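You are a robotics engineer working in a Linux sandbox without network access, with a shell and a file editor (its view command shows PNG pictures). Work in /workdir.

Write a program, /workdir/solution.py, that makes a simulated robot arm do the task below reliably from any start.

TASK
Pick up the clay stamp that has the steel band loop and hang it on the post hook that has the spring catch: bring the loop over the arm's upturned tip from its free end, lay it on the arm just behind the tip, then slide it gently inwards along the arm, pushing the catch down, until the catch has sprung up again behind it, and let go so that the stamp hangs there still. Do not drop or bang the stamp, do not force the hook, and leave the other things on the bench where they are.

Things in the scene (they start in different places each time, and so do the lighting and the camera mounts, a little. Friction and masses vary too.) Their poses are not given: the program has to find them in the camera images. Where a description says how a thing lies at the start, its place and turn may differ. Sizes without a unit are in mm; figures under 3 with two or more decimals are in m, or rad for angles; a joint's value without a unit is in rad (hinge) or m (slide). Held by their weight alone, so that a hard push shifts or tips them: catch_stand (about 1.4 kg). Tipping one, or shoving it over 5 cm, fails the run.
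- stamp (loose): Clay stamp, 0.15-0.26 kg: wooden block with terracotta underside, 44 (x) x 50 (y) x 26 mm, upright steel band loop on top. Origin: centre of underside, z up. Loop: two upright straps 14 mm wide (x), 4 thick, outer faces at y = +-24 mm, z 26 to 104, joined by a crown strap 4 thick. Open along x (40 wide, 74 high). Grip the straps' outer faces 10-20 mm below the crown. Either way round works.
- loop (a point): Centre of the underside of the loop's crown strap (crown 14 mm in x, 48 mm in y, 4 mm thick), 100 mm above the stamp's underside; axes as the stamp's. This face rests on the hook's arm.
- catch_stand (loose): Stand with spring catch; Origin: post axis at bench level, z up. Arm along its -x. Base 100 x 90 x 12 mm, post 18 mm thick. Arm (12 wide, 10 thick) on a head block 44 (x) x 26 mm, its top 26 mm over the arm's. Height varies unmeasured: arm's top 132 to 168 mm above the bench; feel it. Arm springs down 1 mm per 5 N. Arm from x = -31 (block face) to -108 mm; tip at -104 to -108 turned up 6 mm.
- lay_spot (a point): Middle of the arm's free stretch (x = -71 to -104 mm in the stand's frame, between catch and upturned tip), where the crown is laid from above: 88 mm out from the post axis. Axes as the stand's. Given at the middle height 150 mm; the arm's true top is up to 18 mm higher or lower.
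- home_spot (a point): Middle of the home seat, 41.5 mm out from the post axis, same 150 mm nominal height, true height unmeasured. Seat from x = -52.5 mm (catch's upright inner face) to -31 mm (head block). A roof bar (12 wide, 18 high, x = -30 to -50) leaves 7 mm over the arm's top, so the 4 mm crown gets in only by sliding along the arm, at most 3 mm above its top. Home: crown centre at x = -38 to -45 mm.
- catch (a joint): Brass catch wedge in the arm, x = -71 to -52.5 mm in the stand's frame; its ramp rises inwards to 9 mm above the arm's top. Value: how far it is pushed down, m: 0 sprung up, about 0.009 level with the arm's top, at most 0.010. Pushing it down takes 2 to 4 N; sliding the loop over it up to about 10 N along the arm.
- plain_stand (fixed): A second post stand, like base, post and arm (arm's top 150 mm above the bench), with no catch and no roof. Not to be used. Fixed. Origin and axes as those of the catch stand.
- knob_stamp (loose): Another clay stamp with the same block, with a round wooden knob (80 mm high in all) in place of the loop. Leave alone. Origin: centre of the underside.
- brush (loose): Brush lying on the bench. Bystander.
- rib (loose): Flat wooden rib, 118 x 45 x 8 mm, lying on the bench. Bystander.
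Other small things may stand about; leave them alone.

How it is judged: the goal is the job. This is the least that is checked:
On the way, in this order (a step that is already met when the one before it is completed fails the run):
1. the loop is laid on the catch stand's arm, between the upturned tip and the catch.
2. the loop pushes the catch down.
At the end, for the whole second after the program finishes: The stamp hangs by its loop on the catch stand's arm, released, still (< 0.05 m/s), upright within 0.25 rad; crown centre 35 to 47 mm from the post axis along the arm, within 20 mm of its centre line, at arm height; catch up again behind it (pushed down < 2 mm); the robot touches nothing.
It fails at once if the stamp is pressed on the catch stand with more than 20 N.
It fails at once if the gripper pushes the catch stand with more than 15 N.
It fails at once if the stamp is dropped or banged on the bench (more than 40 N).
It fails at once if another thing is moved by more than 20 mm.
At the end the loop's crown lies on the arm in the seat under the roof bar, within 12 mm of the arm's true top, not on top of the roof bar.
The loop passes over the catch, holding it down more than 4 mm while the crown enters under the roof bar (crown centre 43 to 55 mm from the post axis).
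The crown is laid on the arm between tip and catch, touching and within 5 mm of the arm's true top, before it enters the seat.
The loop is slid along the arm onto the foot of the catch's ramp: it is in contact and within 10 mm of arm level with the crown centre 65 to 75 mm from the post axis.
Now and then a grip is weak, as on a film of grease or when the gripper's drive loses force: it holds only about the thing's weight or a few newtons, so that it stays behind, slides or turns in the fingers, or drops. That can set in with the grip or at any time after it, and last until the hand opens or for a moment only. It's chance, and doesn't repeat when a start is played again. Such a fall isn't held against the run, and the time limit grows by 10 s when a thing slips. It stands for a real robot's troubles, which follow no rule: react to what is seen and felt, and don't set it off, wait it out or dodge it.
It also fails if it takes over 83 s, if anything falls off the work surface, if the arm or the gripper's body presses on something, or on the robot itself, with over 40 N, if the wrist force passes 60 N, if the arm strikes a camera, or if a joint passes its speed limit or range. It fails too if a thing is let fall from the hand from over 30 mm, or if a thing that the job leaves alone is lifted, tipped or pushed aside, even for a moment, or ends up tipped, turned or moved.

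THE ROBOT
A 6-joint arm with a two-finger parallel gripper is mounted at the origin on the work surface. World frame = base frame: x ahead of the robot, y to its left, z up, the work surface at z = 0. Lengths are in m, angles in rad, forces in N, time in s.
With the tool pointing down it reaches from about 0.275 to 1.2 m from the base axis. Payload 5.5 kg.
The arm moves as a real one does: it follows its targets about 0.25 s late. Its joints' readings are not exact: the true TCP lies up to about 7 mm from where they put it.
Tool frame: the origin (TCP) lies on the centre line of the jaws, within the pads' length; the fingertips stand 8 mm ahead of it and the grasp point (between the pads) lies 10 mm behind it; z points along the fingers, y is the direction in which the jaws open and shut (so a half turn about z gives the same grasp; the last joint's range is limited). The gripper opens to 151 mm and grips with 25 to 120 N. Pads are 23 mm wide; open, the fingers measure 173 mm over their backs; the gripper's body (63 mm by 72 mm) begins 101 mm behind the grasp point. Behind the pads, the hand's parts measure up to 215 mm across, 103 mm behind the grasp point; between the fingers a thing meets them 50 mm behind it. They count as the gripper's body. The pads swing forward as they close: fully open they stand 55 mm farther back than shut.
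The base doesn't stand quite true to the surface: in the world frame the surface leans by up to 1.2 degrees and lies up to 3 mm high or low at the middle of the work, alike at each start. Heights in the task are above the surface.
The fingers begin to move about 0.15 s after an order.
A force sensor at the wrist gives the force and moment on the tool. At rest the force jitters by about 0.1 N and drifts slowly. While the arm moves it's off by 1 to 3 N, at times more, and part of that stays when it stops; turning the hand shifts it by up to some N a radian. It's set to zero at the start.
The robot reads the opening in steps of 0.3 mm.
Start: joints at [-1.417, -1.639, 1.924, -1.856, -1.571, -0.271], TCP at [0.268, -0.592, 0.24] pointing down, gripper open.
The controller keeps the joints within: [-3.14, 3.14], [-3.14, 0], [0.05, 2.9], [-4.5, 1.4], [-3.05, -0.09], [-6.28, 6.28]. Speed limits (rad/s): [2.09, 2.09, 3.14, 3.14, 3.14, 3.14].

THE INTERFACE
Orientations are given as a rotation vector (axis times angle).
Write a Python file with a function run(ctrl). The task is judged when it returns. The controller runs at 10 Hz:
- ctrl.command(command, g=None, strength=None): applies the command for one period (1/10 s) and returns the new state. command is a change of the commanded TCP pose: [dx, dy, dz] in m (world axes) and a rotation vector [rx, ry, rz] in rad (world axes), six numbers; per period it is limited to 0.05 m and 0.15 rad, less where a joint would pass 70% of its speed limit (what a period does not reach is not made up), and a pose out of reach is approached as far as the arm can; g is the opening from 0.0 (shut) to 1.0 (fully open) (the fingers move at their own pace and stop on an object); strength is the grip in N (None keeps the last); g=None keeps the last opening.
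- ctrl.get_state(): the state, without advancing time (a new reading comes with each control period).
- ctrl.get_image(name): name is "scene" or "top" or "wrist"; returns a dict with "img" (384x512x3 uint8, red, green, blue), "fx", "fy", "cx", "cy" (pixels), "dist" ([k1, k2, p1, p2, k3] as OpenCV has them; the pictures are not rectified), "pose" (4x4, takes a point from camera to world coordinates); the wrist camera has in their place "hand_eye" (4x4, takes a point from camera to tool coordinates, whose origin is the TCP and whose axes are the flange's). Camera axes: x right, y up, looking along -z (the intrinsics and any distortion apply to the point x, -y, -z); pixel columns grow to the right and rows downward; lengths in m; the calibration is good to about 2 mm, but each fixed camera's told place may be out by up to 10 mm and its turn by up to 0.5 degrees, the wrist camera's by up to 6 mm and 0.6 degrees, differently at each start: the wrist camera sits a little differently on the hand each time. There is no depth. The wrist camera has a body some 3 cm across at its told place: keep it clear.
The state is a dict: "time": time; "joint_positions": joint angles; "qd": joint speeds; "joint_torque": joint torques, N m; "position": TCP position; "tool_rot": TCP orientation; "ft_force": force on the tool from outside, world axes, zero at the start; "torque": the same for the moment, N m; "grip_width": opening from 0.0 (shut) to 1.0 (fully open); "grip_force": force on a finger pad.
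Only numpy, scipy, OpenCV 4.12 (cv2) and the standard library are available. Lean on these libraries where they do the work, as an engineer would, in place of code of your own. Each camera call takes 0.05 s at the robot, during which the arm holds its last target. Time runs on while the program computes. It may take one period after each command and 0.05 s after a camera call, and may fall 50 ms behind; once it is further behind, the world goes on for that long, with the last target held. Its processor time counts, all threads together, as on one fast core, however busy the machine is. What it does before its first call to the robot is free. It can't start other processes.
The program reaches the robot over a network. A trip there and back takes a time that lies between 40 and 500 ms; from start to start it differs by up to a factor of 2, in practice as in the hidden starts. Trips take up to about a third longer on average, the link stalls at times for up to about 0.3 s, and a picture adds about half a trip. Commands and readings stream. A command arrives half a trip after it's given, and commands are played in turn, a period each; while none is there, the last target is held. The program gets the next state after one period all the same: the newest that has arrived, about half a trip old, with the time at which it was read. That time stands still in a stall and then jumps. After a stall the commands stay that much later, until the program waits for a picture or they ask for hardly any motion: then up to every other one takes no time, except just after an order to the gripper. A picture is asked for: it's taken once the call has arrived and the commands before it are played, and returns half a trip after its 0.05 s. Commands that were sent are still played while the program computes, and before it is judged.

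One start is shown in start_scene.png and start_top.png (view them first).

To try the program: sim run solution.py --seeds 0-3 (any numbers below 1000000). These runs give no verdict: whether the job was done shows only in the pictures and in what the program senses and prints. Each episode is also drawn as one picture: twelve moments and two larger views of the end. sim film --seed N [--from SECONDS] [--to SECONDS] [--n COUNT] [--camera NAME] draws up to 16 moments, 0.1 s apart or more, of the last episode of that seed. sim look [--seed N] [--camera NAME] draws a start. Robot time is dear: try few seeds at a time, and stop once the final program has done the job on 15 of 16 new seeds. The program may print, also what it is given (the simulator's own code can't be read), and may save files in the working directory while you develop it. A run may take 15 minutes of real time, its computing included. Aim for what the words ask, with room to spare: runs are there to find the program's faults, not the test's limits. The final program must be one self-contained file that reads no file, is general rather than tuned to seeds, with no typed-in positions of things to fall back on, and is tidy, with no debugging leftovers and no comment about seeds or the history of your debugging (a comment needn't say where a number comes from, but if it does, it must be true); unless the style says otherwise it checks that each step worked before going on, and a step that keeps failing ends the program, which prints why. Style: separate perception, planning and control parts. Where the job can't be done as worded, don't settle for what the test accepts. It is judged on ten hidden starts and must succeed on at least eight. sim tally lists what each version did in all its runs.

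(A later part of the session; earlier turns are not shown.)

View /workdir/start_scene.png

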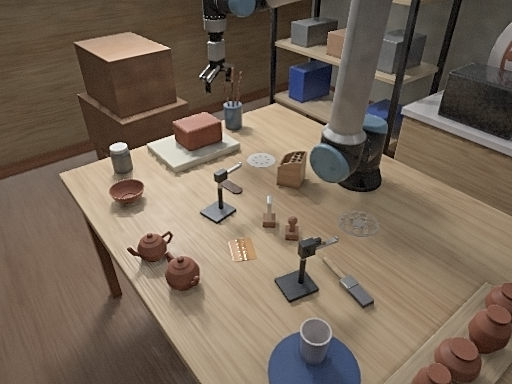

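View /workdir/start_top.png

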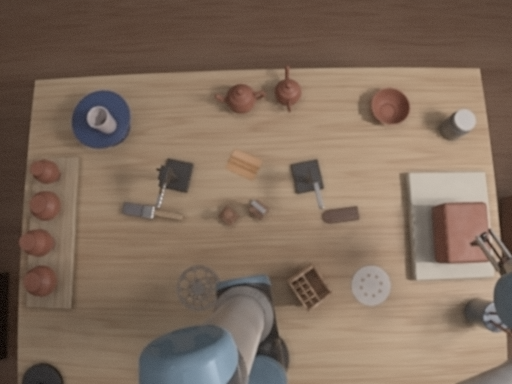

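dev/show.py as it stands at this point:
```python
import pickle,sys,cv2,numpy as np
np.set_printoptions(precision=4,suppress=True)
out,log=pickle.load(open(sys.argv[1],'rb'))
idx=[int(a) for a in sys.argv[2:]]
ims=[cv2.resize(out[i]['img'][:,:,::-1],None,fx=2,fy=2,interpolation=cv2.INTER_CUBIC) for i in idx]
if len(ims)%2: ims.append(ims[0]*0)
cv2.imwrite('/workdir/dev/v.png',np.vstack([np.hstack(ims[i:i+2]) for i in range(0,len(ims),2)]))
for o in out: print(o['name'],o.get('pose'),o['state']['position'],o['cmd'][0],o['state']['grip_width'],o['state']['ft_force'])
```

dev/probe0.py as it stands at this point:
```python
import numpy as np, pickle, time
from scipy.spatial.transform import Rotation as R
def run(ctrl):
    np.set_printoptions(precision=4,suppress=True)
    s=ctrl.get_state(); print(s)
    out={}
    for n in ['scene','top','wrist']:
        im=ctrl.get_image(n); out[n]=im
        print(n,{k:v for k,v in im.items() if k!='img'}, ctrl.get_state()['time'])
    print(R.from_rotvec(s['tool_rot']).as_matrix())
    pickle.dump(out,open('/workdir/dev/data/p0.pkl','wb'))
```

```bash
cd /workdir; cat > dev/p0_head.py <<'E'
"""Hang the loop stamp on the stand with the spring catch.

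Perception  fits edge models of the stamps, the stands and the fingertips to the pictures.
Planning    turns the fitted poses into viewpoints, a grip and a carrying path.
Control     streams smooth moves and force-guarded moves to the arm.
Job         runs the steps in order, checks each one and grips anew after a slip.

Lengths are in m unless marked MM. A pose is a 4x4 matrix.
"""
import itertools
from dataclasses import dataclass, replace

import cv2
import numpy as np
from scipy import ndimage
from scipy.spatial import ConvexHull
from scipy.spatial.transform import Rotation

cv2.setNumThreads(1)

MM = 1e-3
UP = np.array([0.0, 0.0, 1.0])

# Stamp, in its own frame.
CROWN_Z = 100 * MM            # underside of the crown
LOOP_WIDTH = 48 * MM

# Stand, in its own frame.
NOMINAL_ARM_Z = 150 * MM
ARM_Z_SPREAD = 18 * MM
ARM_STIFFNESS = 5 / MM        # N/m
TIP_X = -108 * MM
LAY_X = -88 * MM
HOME_X = -41.5 * MM

# Gripper.
MAX_OPENING = 151 * MM
LINK_LENGTH = 80.3 * MM       # makes the pads swing back 55 mm when fully open


class StepFailed(Exception):
    """A step could not be done; the message says why."""


def pose_of(position, rotation=None):
    pose = np.eye(4)
    pose[:3, 3] = position
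    if rotation is not None:
        pose[:3, :3] = rotation.as_matrix()
    return pose


def upright(position, yaw):
    return pose_of(position, Rotation.from_euler("z", yaw))


def moved(pose, shift):
    return pose_of(shift) @ pose


def apply(pose, points):
    return np.asarray(points) @ pose[:3, :3].T + pose[:3, 3]


def yaw_of(pose):
    return np.arctan2(pose[1, 0], pose[0, 0])


def tool_pose(state):
    return pose_of(state["position"], Rotation.from_rotvec(state["tool_rot"]))


def fingertip_z(opening):
    """How far the fingertips stand ahead of the TCP at this opening."""
    return 8 * MM - LINK_LENGTH + np.sqrt(LINK_LENGTH ** 2 - (opening / 2 + 0.7 * MM) ** 2)


E
cat > dev/p1_perc.py <<'E'
# ======================================================================================
# Perception
# ======================================================================================

def box(x, y, z):
    """Corners of a box, from its ranges in mm."""
    return np.array(list(itertools.product(x, y, z))) * MM


class Model:
    """Convex solids and points sampled along their edges.

    The `raised` solids move up together by a variable `lift`, like a stand's head.
    """

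    def __init__(self, solids, raised=(), step=3 * MM):
        self.faces, self.solid_raised = [], []
        edges = []
        for index, corners in enumerate([*solids, *raised]):
            hull = ConvexHull(corners)
            self.faces.append(np.unique(hull.equations.round(7), axis=0))
            self.solid_raised.append(float(index >= len(solids)))
            for i, neighbours in enumerate(hull.neighbors):
                for j in neighbours[neighbours > i]:
                    normals = hull.equations[[i, j], :3]
                    if normals[0] @ normals[1] < 0.95:
                        a, b = corners[np.intersect1d(hull.simplices[i], hull.simplices[j])]
                        count = max(1, round(np.linalg.norm(b - a) / step))
                        edges += [(a + (b - a) * (k + 0.5) / count, b - a, *normals,
                                   self.solid_raised[-1]) for k in range(count)]
        points, along, n1, n2, is_raised = map(np.array, zip(*edges))
        side1, side2, corner = (self._inside(points + 0.2 * MM * d)
                                for d in (n1 - n2, n2 - n1, n1 + n2))
        real = (side1 | side2) == corner      # drops the seams between flush solids
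        self.points, self.raised = points[real], is_raised[real]
        self.along = along[real] / np.linalg.norm(along[real], axis=1, keepdims=True)
        # Upward faces contrast best, as the sides of steel parts mirror the bench.
        self.weight = np.where(np.maximum(n1[real, 2], n2[real, 2]) > 0.7, 1.0, 0.4)

    def _inside(self, points):
        return np.any([(points @ f[:, :3].T + f[:, 3]).max(1) < 0 for f in self.faces], axis=0)

    def lifted(self, lift):
        return self.points + np.outer(self.raised * lift, UP)

    def hides(self, points, eye, lift):
        """Which of the points this model hides from the eye, all in the model's frame."""
        hidden = np.zeros(len(points), bool)
        for faces, is_raised in zip(self.faces, self.solid_raised):
            offset = faces[:, 3] - faces[:, 2] * lift * is_raised + 0.05 * MM
            height = points @ faces[:, :3].T + offset
            rate = (eye - points) @ faces[:, :3].T + 1e-12
            crossing = -height / rate
            enter = np.where(rate < 0, crossing, 0).max(1).clip(0)
            hidden |= enter < np.where(rate > 0, crossing, 1).min(1)
        return hidden


def stamp_model(step):
    return Model([box((-22, 22), (-25, 25), (0, 26)), box((-7, 7), (-24, 24), (100, 104)),
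                  box((-7, 7), (-24, -20), (26, 100)), box((-7, 7), (20, 24), (26, 100))],
                 step=step)


def knob_stamp_model(step):
    return Model([box((-22, 22), (-25, 25), (0, 26))], step=step)


def stand_model(step, with_catch):
    head = [box((-31, 13), (-13, 13), (136, 176)), box((-104, -31), (-6, 6), (140, 150)),
            box((-108, -104), (-6, 6), (140, 156))]
    if with_catch:
        wedge = [(x, y, z) for y in (-5, 5) for x, z in ((-71, 150.1), (-52.5, 150.1), (-52.5, 159))]
        head += [box((-50, -31), (-6, 6), (157, 175)), np.array(wedge) * MM]
    return Model([box((-50, 50), (-45, 45), (0, 12))], head, step)


STAMP, ROUGH_STAMP = stamp_model(2 * MM), stamp_model(6 * MM)
KNOB_STAMP = knob_stamp_model(6 * MM)
CATCH_STAND, ROUGH_STAND = stand_model(3 * MM, True), stand_model(8 * MM, False)


@dataclass
class Thing:
    """A model at a pose in the world, and how well the pictures support it (0 to 1)."""
    model: Model
    pose: np.ndarray
    lift: float = 0.0
    score: float = 0.0

    def at(self, x=0.0, y=0.0, z=0.0):
        return apply(self.pose, [x, y, z])

    def on_arm(self, x, above=0.0):
        return self.at(x, 0.0, NOMINAL_ARM_Z + self.lift + above)

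    def eye(self, view):
        return apply(np.linalg.inv(self.pose), view.pose[:3, 3])

    def hides(self, points, view):
        return self.model.hides(apply(np.linalg.inv(self.pose), points), self.eye(view), self.lift)

    def edges(self, view, others=()):
        """Index, world position, pixel and image normal of the edge points facing the view."""
        local = self.model.lifted(self.lift)
        points = apply(self.pose, local)
        hidden = self.model.hides(local, self.eye(view), self.lift)
        for other in others:
            hidden |= other.hides(points, view)
        index = np.flatnonzero(~hidden)
        points = points[index]
        pixels = view.project(points)
        tangent = view.project(points + self.model.along[index] @ self.pose[:3, :3].T * MM) - pixels
        length = np.linalg.norm(tangent, axis=1) + 1e-9
        normals = tangent[:, ::-1] * [-1, 1] / length[:, None]
        weights = self.model.weight[index] * np.minimum(1, length / length.max(initial=1e-9))
        return index, points, pixels, normals, weights


class View:
    """A picture with its camera and its colour edges."""
    DIRECTIONS = 12
    HALF_CONTRAST = 2.5      # gradient (Lab units per pixel) that counts as half an edge

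    def __init__(self, shot, pose, tool=None, opening=None):
        self.focal = np.array([shot["fx"], shot["fy"]])
        self.centre = np.array([shot["cx"], shot["cy"]])
        self.dist = np.asarray(shot["dist"], float)
        self.pose, self.tool, self.opening = pose, tool, opening
        self.lab = cv2.cvtColor(shot["img"].astype(np.float32) / 255, cv2.COLOR_RGB2Lab)
        self.blocked = np.zeros(self.lab.shape[:2], np.uint8)
        smooth = cv2.GaussianBlur(self.lab * np.float32([0.6, 1.5, 1.2]), (0, 0), 0.8)
        gx, gy = (cv2.Sobel(smooth, -1, *d, scale=1 / 8) for d in ((1, 0), (0, 1)))
        total = np.ones((1, 3), np.float32)
        self.tensor = cv2.merge([cv2.transform(g, total) for g in (gx * gx, gx * gy, gy * gy)])
        self._oriented = None

    def project(self, points):
        # Written out because cv2.projectPoints also builds Jacobians, too slow for the searches.
        local = (np.asarray(points) - self.pose[:3, 3]) @ self.pose[:3, :3]
        xy = local[..., :2] * [1, -1] / np.maximum(-local[..., 2:], 1e-3)
        r2 = np.minimum((xy ** 2).sum(-1, keepdims=True), 2.0)
        k1, k2, p1, p2, k3 = self.dist
        tangential = 2 * xy * (xy @ [p2, p1])[..., None] + r2 * [p2, p1]
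        return (xy * (1 + r2 * (k1 + r2 * (k2 + r2 * k3))) + tangential) * self.focal + self.centre

    def on_plane(self, pixels, z):
        """The world points at height z that are seen at these pixels."""
        matrix = np.block([[np.diag(self.focal), self.centre[:, None]], [0, 0, 1]])
        xy = cv2.undistortPoints(np.float64(pixels).reshape(-1, 1, 2), matrix, self.dist)[:, 0]
        rays = np.c_[xy[:, 0], -xy[:, 1], -np.ones(len(xy))] @ self.pose[:3, :3].T
        return self.pose[:3, 3] + rays * ((z - self.pose[2, 3]) / rays[:, 2:])

    def block_hand(self):
        """Marks the part of a wrist picture that the gripper fills."""
        half, tip = self.opening / 2 / MM, fingertip_z(self.opening) / MM
        parts = [box((-32, 32), (-45, 45), (-165, -111))]
        for side in (-1, 1):
            parts.append(box((-12, 12), (side * half, side * (half + 12)), (tip - 40, tip)))
            parts.append(np.r_[box((-18, 18), (side * (half + 7), side * (half + 42)), (tip - 48, tip - 36)),
                               box((-22, 22), (side * 7, side * 50), (-135, -111))])
        for part in parts:
            outline = cv2.convexHull(self.project(apply(self.tool, part)).round().astype(np.int32))
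            cv2.fillConvexPoly(self.blocked, outline, 1)
        self.blocked[int(self.project(apply(self.tool, [0.032, 0, -0.111]))[1]):] = 1
        self.blocked = cv2.dilate(self.blocked, np.ones((5, 5), np.uint8))
        self._oriented = None

    def sample(self, image, pixels, outside=0):
        pixels = np.float32(pixels)
        values = cv2.remap(image, pixels.reshape(-1, pixels.shape[-2], 2), None, cv2.INTER_LINEAR,
                           borderValue=outside)
        return values.reshape(pixels.shape[:-1] + image.shape[2:])

    def sees(self, pixels):
        return self.sample(self.blocked, pixels, outside=1) == 0

    def contrast(self, pixels, normals):
        """Strength of the edges that run across the normals."""
        xx, xy, yy = np.moveaxis(self.sample(self.tensor, pixels), -1, 0)
        nx, ny = np.moveaxis(normals, -1, 0)
        across = (xx * nx * nx + 2 * xy * nx * ny + yy * ny * ny).clip(0)
        return (np.sqrt(across) - np.sqrt((xx + yy - across).clip(0))).clip(0)

    def support(self, pixels, normals):
        """Edge evidence from 0 to 1, forgiving a pixel's offset; made for many poses at once."""
        if self._oriented is None:
            xx, xy, yy = cv2.split(self.tensor)
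            self._oriented = np.zeros((self.DIRECTIONS, *xx.shape), np.float32)
            for k, layer in enumerate(self._oriented):
                angle = np.pi * k / self.DIRECTIONS
                c, s = float(np.cos(angle)), float(np.sin(angle))
                across = np.abs(xx * c * c + xy * (2 * c * s) + yy * s * s)
                edge = (np.sqrt(across) - np.sqrt(np.abs(xx + yy - across))).clip(0) ** 2
                evidence = edge / (edge + self.HALF_CONTRAST ** 2) * (1 - self.blocked)
                layer[1:-1, 1:-1] = cv2.GaussianBlur(evidence, (0, 0), 0.8)[1:-1, 1:-1]
        turn = np.arctan2(normals[:, 1], normals[:, 0]) / np.pi * self.DIRECTIONS
        _, height, width = self._oriented.shape
        column = (pixels[..., 0] + 0.5).astype(np.int32).clip(0, width - 1)
        row = (pixels[..., 1] + 0.5).astype(np.int32).clip(0, height - 1)
        layer = np.rint(turn).astype(np.int32) % self.DIRECTIONS
        return self._oriented.take((layer * height + row) * width + column)


def span(reach, step):
    count = int(round(reach / step))
    return np.arange(-count, count + 1) * step


def grid(x, y, z=(0.0,)):
    return np.array(list(itertools.product(x, y, z)))


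def search(guesses, views, shifts, others=()):
    """The best of the guessed things, each tried at all the given world shifts."""
    best = replace(guesses[0], score=0.0)
    for guess in guesses:
        scores, total = np.zeros(len(shifts)), 1e-9
        for view in views:
            _, points, pixels, normals, weights = guess.edges(view, others)
            slopes = np.float32([view.project(points + MM * axis) - pixels for axis in np.eye(3)]) / MM
            trials = np.float32(pixels) + np.tensordot(np.float32(shifts), slopes, 1)
            scores += view.support(trials, normals) @ np.float32(weights)
            total += weights.sum()
        k = scores.argmax()
        if scores[k] / total > best.score:
            best = replace(guess, pose=moved(guess.pose, shifts[k]), score=scores[k] / total)
    return best


def turned(thing, yaws, lifts=None):
    """Copies of a thing, turned about its z axis and with these lifts."""
    return [replace(thing, pose=thing.pose @ upright([0, 0, 0], yaw), lift=lift)
            for yaw in yaws for lift in ([thing.lift] if lifts is None else lifts)]


def nearest_edges(view, pixels, normals, reach):
    """Offset along each normal to the best edge within reach, and its evidence from 0 to 1."""
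    offsets = span(reach + 0.5, 0.25)
    profile = view.contrast(pixels[:, None] + offsets[:, None] * normals[:, None], normals[:, None])
    profile = ndimage.gaussian_filter1d(profile, 1.5, axis=1, mode="nearest")
    left, middle, right = profile[:, :-2], profile[:, 1:-1], profile[:, 2:]
    evidence = middle ** 2 / (middle ** 2 + view.HALF_CONTRAST ** 2) * ((middle > left) & (middle >= right))
    pick = np.arange(len(pixels)), (evidence * np.exp(-0.5 * (offsets[1:-1] / reach) ** 2)).argmax(1)
    bend = np.minimum(left[pick] - 2 * middle[pick] + right[pick], -1e-6)
    fraction = (0.5 * (left[pick] - right[pick]) / bend).clip(-0.5, 0.5)
    return offsets[1:-1][pick[1]] + 0.25 * fraction, evidence[pick]


def refine(thing, views, slack, others=(), pivot=(0, 0, 0), prior=None):
    """Fits a thing's edges to the pictures by reweighted least squares.

    `slack` is how far x, y, z, the turns about these axes through `pivot`, and the lift
    are expected to stray from `prior` (by default the thing as given), in the thing's frame.
    The returned score is the share of the visible edges that were found where they belong.
    """
    pixel_noise = 1.5       # large, because neighbouring edge points err together
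    prior = prior or thing
    slack, about = np.asarray(slack, float), pose_of(pivot)

    def varied(p):
        change = about @ pose_of(p[:3], Rotation.from_rotvec(p[3:6])) @ np.linalg.inv(about)
        return replace(thing, pose=prior.pose @ change, lift=prior.lift + p[6])

    start = np.linalg.inv(prior.pose @ about) @ thing.pose @ about
    params = np.r_[start[:3, 3], Rotation.from_matrix(start[:3, :3]).as_rotvec(), thing.lift - prior.lift]
    for reach in (2.5, 2.0, 1.5, 1.25, 1.0, 1.0):
        current, nudged = varied(params), [varied(params + 1e-4 * d) for d in np.eye(7)]
        rows, wanted, found, total = [np.diag(1 / slack)], [-params / slack], 0.0, 1e-9
        for view in views:
            index, _, pixels, normals, weights = current.edges(view, others)
            if not len(index):
                continue
            weights = weights * view.sees(pixels)
            offset, evidence = nearest_edges(view, pixels, normals, reach)
            shifted = view.project([apply(n.pose, n.model.lifted(n.lift)[index]) for n in nudged])
            trust = weights * evidence / (1 + (2 * offset / reach) ** 2)
            scale = np.sqrt(trust) / pixel_noise
            rows.append(((shifted - pixels) * normals).sum(-1).T / 1e-4 * scale[:, None])
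            wanted.append(offset * scale)
            found += (weights * evidence * np.exp(-0.5 * (offset / 0.8) ** 2)).sum()
            total += weights.sum()
        params = params + np.linalg.lstsq(np.vstack(rows), np.concatenate(wanted), rcond=None)[0]
    return replace(varied(params), score=found / total)


def peaks(image, radius, count):
    """Pixels (column, row) of the highest local maxima."""
    size = 2 * int(radius) + 1
    rows, columns = np.nonzero((image == cv2.dilate(image, np.ones((size, size)))) & (image > 0))
    order = np.argsort(-image[rows, columns])[:count]
    return np.c_[columns[order], rows[order]]


def blobs(feature, size):
    """How much a feature stands out in patches about `size` pixels across."""
    inner, outer = (cv2.blur(feature, (int(k * size) | 1,) * 2) for k in (0.8, 1.8))
    return inner - outer


def greyness(view):
    """1 on colourless things such as steel, 0 on the bench's wood and all as colourful."""
    smooth = cv2.GaussianBlur(view.lab, (0, 0), 0.8)
    chroma = cv2.magnitude(smooth[..., 1], smooth[..., 2])
    bench = float(np.percentile(chroma[view.blocked == 0][::7], 60))
    return ((0.8 - chroma / bench) / 0.5).clip(0, 1) * (1 - view.blocked)


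def pixels_per_metre(view, z):
    return view.focal[0] / (view.pose[2, 3] - z)


def within_reach(points):
    radius = np.linalg.norm(points[:, :2], axis=1)
    return points[(radius > 0.3) & (radius < 1.0)]


def find_stands(top):
    """Both post stands, roughly, from the top camera."""
    size = 0.095 * pixels_per_metre(top, 0)
    dark_steel = greyness(top) * (1.2 - top.lab[..., 0] / 100)
    stands = []
    for spot in within_reach(top.on_plane(peaks(blobs(dark_steel, size), size, 16), 0.012))[:6]:
        guess = Thing(ROUGH_STAND, upright([*spot[:2], 0], 0))
        stand = search(turned(guess, np.arange(40) * np.pi / 20), [top], grid(*[span(0.02, 0.004)] * 2))
        stands.append(refine(stand, [top], [0.01, 0.01, 1e-4, 1e-4, 1e-4, 0.1, 0.01]))
    return sorted(stands, key=lambda s: -s.score)[:2]


STAND_SLACK = [0.01, 0.01, 0.008, 0.008, 0.008, 0.1, 0.02]


def fit_rough_stand(guess, view):
    """A stand seen by the top camera, found again in a wrist picture."""
    stand = search(turned(guess, span(0.12, 0.06), span(12 * MM, 12 * MM)), [view],
                   grid(*[span(0.027, 0.003)] * 2))
    stand = search(turned(stand, span(0.04, 0.04), span(ARM_Z_SPREAD, 6 * MM)), [view],
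                   grid(*[span(0.0045, 0.0015)] * 2))
    return refine(stand, [view], [0.01, 0.01, 0.003, 0.003, 0.003, 0.1, 0.02])


def fit_catch_stand(guess, views):
    """The catch stand's pose and the height of its arm, from close pictures."""
    stand = search(turned(guess, span(0.03, 0.03), span(ARM_Z_SPREAD, 6 * MM)), views,
                   grid(span(0.006, 0.0015), span(0.006, 0.0015), span(0.006, 0.003)))
    level = replace(stand, pose=upright(stand.at(), yaw_of(stand.pose)))
    return refine(replace(stand, model=CATCH_STAND), views, STAND_SLACK, prior=level)


def catch_evidence(stand, views):
    """How far the colours at the catch and the roof bar differ from the bare arm's (Lab units)."""
    differences = []
    for view in views:
        spots = [[stand.on_arm(x + dx, above) for dx in span(4 * MM, 2 * MM)]
                 for x, above in ((LAY_X, 0), (-63 * MM, 4 * MM), (-41 * MM, 25 * MM))]
        bare, catch, roof = np.median(view.sample(view.lab, view.project(spots)), axis=1)
        differences.append(catch[2] - bare[2] + 0.5 * (bare[0] - roof[0]))
    return float(np.mean(differences))


def bench_colour_change(view):
    """How much redder than the bench around it each pixel is."""
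    hue = cv2.GaussianBlur(view.lab[..., 1] - 0.3 * view.lab[..., 2], (0, 0), 1.0)
    return ((hue - float(np.median(hue[view.blocked == 0][::7]))) / 8).clip(0, 1) * (1 - view.blocked)


def crown_greyness(stamp, view, grey):
    along = [stamp.at(0, y, CROWN_Z + 4 * MM) for y in span(18 * MM, 4.5 * MM)]
    return float(view.sample(grey, view.project(along)).mean())


def find_stamp(view, bench_z, stands):
    """The upright loop stamp anywhere in a wrist picture, or None."""
    grey, crown_z = greyness(view), bench_z + CROWN_Z + 4 * MM
    size = 0.02 * pixels_per_metre(view, crown_z)
    spots = within_reach(view.on_plane(peaks(blobs(grey, size), size, 40), crown_z))
    for stand in stands:
        spots = spots[~stand.hides(spots - 0.2 * (view.pose[:3, 3] - spots), view)]
    step = 1.3 / pixels_per_metre(view, crown_z)
    found = []
    for spot in spots[:10]:
        guess = Thing(ROUGH_STAMP, upright([*spot[:2], bench_z], 0))
        stamp = search(turned(guess, np.arange(18) * np.pi / 18), [view], grid(*[span(0.016, step)] * 2))
        stamp = refine(stamp, [view], [0.005, 0.005, 0.003, 0.003, 0.003, 0.1, 1])
        found.append(replace(stamp, score=stamp.score * crown_greyness(stamp, view, grey)))
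    return sorted(found, key=lambda s: -s.score)


def fingertip_outline(opening):
    """Points on the far edges of both fingertips in the tool frame, and the edges' directions."""
    half, tip = opening / 2, fingertip_z(opening)
    points, along = [], []
    for side in (-1, 1):
        for x in np.linspace(-8, 9, 12) * MM:
            points.append([x, side * half, tip])
            along.append([1, 0, 0])
        for y in np.linspace(1.5, 8.5, 8) * MM:
            points.append([11.5 * MM, side * (half + y), tip])
            along.append([0, 1, 0])
    return np.array(points), np.array(along)
E
cat > dev/lib.py <<'E'
import pickle,glob,time
for f in ['p0_head','p1_perc']: exec(open(f'/workdir/dev/{f}.py').read())
np.set_printoptions(precision=4,suppress=True,linewidth=170)
def mk(o,he=None):
    if 'pose' in o: v=View(o,o['pose'])
    else:
        t=tool_pose(o['state']); v=View(o,t@(o['hand_eye'] if he is None else he),t,o['state']['grip_width']*MAX_OPENING)
    v.img=o['img']; return v
def draw(v,things,crop=None,S=4,others=(),mask=True):
    im=cv2.resize((255*(v.img[:,:,::-1]/255.)**0.8).astype('uint8'),None,fx=S,fy=S,interpolation=cv2.INTER_CUBIC)
    if mask:
        cs,_=cv2.findContours(cv2.resize(v.blocked,None,fx=S,fy=S,interpolation=0),cv2.RETR_LIST,1); cv2.drawContours(im,cs,-1,(255,0,255),1)
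    for k,t in enumerate(things):
        px=t.edges(v,[o for o in others if o is not t])[2]
        for p in (px+.5)*S-.5: cv2.circle(im,tuple(np.round(p*16).astype(int)),16,[(0,255,0),(0,0,255),(255,255,0),(255,0,0)][k%4],-1,cv2.LINE_AA,4)
    if crop is not None:
        c,w,h=crop; u=v.project(c); im=cv2.getRectSubPix(im,(w*S,h*S),(float(round(u[0]*S)),float(round(u[1]*S))))
    return im
def sheet(ims,n,f='/workdir/dev/v.png'):
    while len(ims)%n: ims.append(ims[0]*0)
    cv2.imwrite(f,np.vstack([np.hstack(ims[i:i+n]) for i in range(0,len(ims),n)]))
def desc(t): return '%s rpy %s lift %.1f s %.2f'%((t.at()*1000).round(1),Rotation.from_matrix(t.pose[:3,:3]).as_euler('xyz',degrees=True).round(1),t.lift*1000,t.score)
B=['0.3054','0.3154','0.3409','0.2991','0.3374','0.3186']
E
cat > dev/t1.py <<'E'
exec(open('/workdir/dev/lib.py').read())
o=pickle.load(open('dev/data/p0.pkl','rb'))['top']; ims=[]
for s in range(20):
    o['img']=cv2.imread(f'dev/data/top_{s}.png')[:,:,::-1].copy(); t0=time.time(); v=mk(o); st=find_stands(v)
    print(s,round(time.time()-t0,2),[desc(x) for x in st]); ims.append(draw(v,st,S=2)[180:460,240:760])
sheet(ims,4)
E
sed -i 's/return sorted(stands, key=lambda s: -s.score)\[:2\]/return sorted(stands, key=lambda s: -s.score)[:3]/' dev/p1_perc.py; OMP_NUM_THREADS=1 python3 dev/t1.py
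```

View /workdir/dev/v.png

```text
0 0.61 ['[644.2 -99.3   0. ] rpy [0.  0.  9.9] lift 1.1 s 0.31', '[635.5 299.2   0. ] rpy [ -0.   -0.  -21.4] lift 2.3 s 0.25', '[462.2 380.9  -0. ] rpy [ 0.   0.  61.4] lift -0.1 s 0.15']
1 0.4 ['[637.  200.9  -0. ] rpy [-0.   0.  -2.7] lift 1.0 s 0.31', '[ 633.  -282.9    0. ] rpy [-0.  -0.  17.5] lift -2.7 s 0.28', '[ 534.1 -695.8   -0. ] rpy [ 0.  -0.   0.3] lift -1.1 s 0.24']
2 0.4 ['[672.7 175.1  -0. ] rpy [  0.   -0.  -16.9] lift -2.5 s 0.32', '[ 678.9 -238.3   -0. ] rpy [  0.    0.  -16.5] lift 0.6 s 0.30', '[-49.8 693.7  -0. ] rpy [-0.   0.   8.9] lift 0.0 s 0.17']
3 0.38 ['[679.1 204.3  -0. ] rpy [  0.   -0.  -15.5] lift -2.1 s 0.35', '[ 667.8 -225.1   -0. ] rpy [-0.   0.   0.2] lift -2.9 s 0.31', '[ 305.3 -563.1   -0. ] rpy [-0.  -0.  82.1] lift 1.1 s 0.19']
4 0.38 ['[603.7  99.7  -0. ] rpy [ -0.   -0.  -17.8] lift -0.6 s 0.32', '[ 577.9 -357.5   -0. ] rpy [  0.    0.  -14.1] lift 0.8 s 0.30', '[  92.4 -708.8    0. ] rpy [ -0.    0.  -90.5] lift 1.1 s 0.15']
5 0.39 ['[ 649.8 -302.6    0. ] rpy [ 0.   0.  -7.3] lift 1.8 s 0.31', '[685.6 182.3  -0. ] rpy [  0.    0.  -18.7] lift -0.5 s 0.29', '[ -91.2 -719.3    0. ] rpy [   0.    -0.  -162.4] lift -0.2 s 0.16']
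6 0.38 ['[ 656.  -309.1    0. ] rpy [ 0.  -0.  -6.9] lift 2.1 s 0.27', '[634.3 123.7  -0. ] rpy [-0.  -0.  -3.7] lift -1.7 s 0.21', '[-51.2 707.7  -0. ] rpy [  0.   -0.  138.1] lift 0.9 s 0.14']
7 0.4 ['[684.6 124.5  -0. ] rpy [-0.   0.  10.6] lift 0.0 s 0.36', '[ 166.  -857.8   -0. ] rpy [ 0.   0.  81.7] lift 0.0 s 0.28', '[ 654.9 -336.4   -0. ] rpy [  0.    0.  -12.8] lift 1.1 s 0.27']
8 0.42 ['[ 635.3 -231.     0. ] rpy [-0.   0.  -1.8] lift 0.3 s 0.34', '[626.8 272.    0. ] rpy [ 0.  -0.  10.9] lift -2.2 s 0.28', '[-36.9 712.   -0. ] rpy [  0.    0.  -71.6] lift 0.0 s 0.22']
9 0.37 ['[694.1 186.6  -0. ] rpy [ 0.   0.  17.7] lift 0.0 s 0.38', '[ 694.8 -212.3   -0. ] rpy [-0.   0.  11.6] lift 0.0 s 0.29', '[ 137.5 -705.4   -0. ] rpy [  -0.     0.  -100.6] lift -0.2 s 0.21']
10 0.38 ['[ 682.8 -279.3    0. ] rpy [ 0.   0.  14.7] lift 0.5 s 0.28', '[721.7 164.    0. ] rpy [  0.  -0. -17.] lift -0.1 s 0.26', '[ 402.8 -504.3    0. ] rpy [-0.  -0.  -9.3] lift -1.8 s 0.12']
11 0.42 ['[626.9 194.7  -0. ] rpy [ -0.    0.  -18.6] lift 0.7 s 0.33', '[ 630.3 -216.8   -0. ] rpy [ -0.    0.  -15.2] lift 0.1 s 0.32', '[-56.5 638.1  -0. ] rpy [   0.     0.  -161.6] lift 0.7 s 0.16']
12 0.41 ['[670.3 305.2   0. ] rpy [  0.   0. -17.] lift 0.5 s 0.34', '[ 666.2 -202.4   -0. ] rpy [  0.    0.  -12.1] lift 0.9 s 0.32', '[-50.5 690.1  -0. ] rpy [ -0.    0.  -80.4] lift 0.0 s 0.18']
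13 0.4 ['[588.9 259.9  -0. ] rpy [  0.   0. -20.] lift -0.5 s 0.33', '[ 551.6 -180.    -0. ] rpy [-0.  -0.  -9.7] lift -2.4 s 0.27', '[ 158.1 -681.8    0. ] rpy [  0.   -0.  161.6] lift -1.6 s 0.16']
14 0.38 ['[694.5 270.5   0. ] rpy [0.  0.  7.7] lift -0.7 s 0.34', '[ 671.8 -169.1    0. ] rpy [-0.  -0.  11.8] lift -1.1 s 0.28', '[ 350.8 -508.2    0. ] rpy [   0.    -0.  -179.7] lift 0.2 s 0.20']
15 0.36 ['[ 625.  -197.1    0. ] rpy [-0.  -0.  -8.5] lift -0.7 s 0.34', '[642.2 301.1  -0. ] rpy [ -0.    0.  -20.5] lift 2.8 s 0.27', '[ 218.9 -848.6   -0. ] rpy [-0.   0.  79.7] lift 0.0 s 0.18']
16 0.35 ['[ -87.1 -797.2   -0. ] rpy [  0.    0.  106.8] lift 0.0 s 0.33', '[ 561.2 -348.3   -0. ] rpy [-0.  -0.  -6.3] lift 0.1 s 0.32', '[550.8 140.8  -0. ] rpy [-0.   0.  12.5] lift 0.3 s 0.32']
17 0.36 ['[-107.4 -825.2   -0. ] rpy [  0.   -0.  108.2] lift 0.0 s 0.28', '[ 605.2 -250.4    0. ] rpy [ 0.  -0.   4.8] lift 2.9 s 0.27', '[647.5 182.4   0. ] rpy [ 0.  -0.  -5.4] lift -3.1 s 0.26']
18 0.4 ['[608.8 153.   -0. ] rpy [-0.   0.  -0.1] lift 1.6 s 0.31', '[ 621.6 -315.9    0. ] rpy [  0.  -0. -20.] lift 0.1 s 0.30', '[ -93.6 -712.1   -0. ] rpy [   0.    -0.  -164.5] lift -2.1 s 0.16']
19 0.41 ['[ 635.5 -304.3    0. ] rpy [  0.    0.  -15.3] lift 1.0 s 0.33', '[644.5 167.1  -0. ] rpy [0.  0.  1.3] lift -0.8 s 0.32', '[-50.4 701.1  -0. ] rpy [  0.    0.  138.1] lift 1.1 s 0.13']
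```

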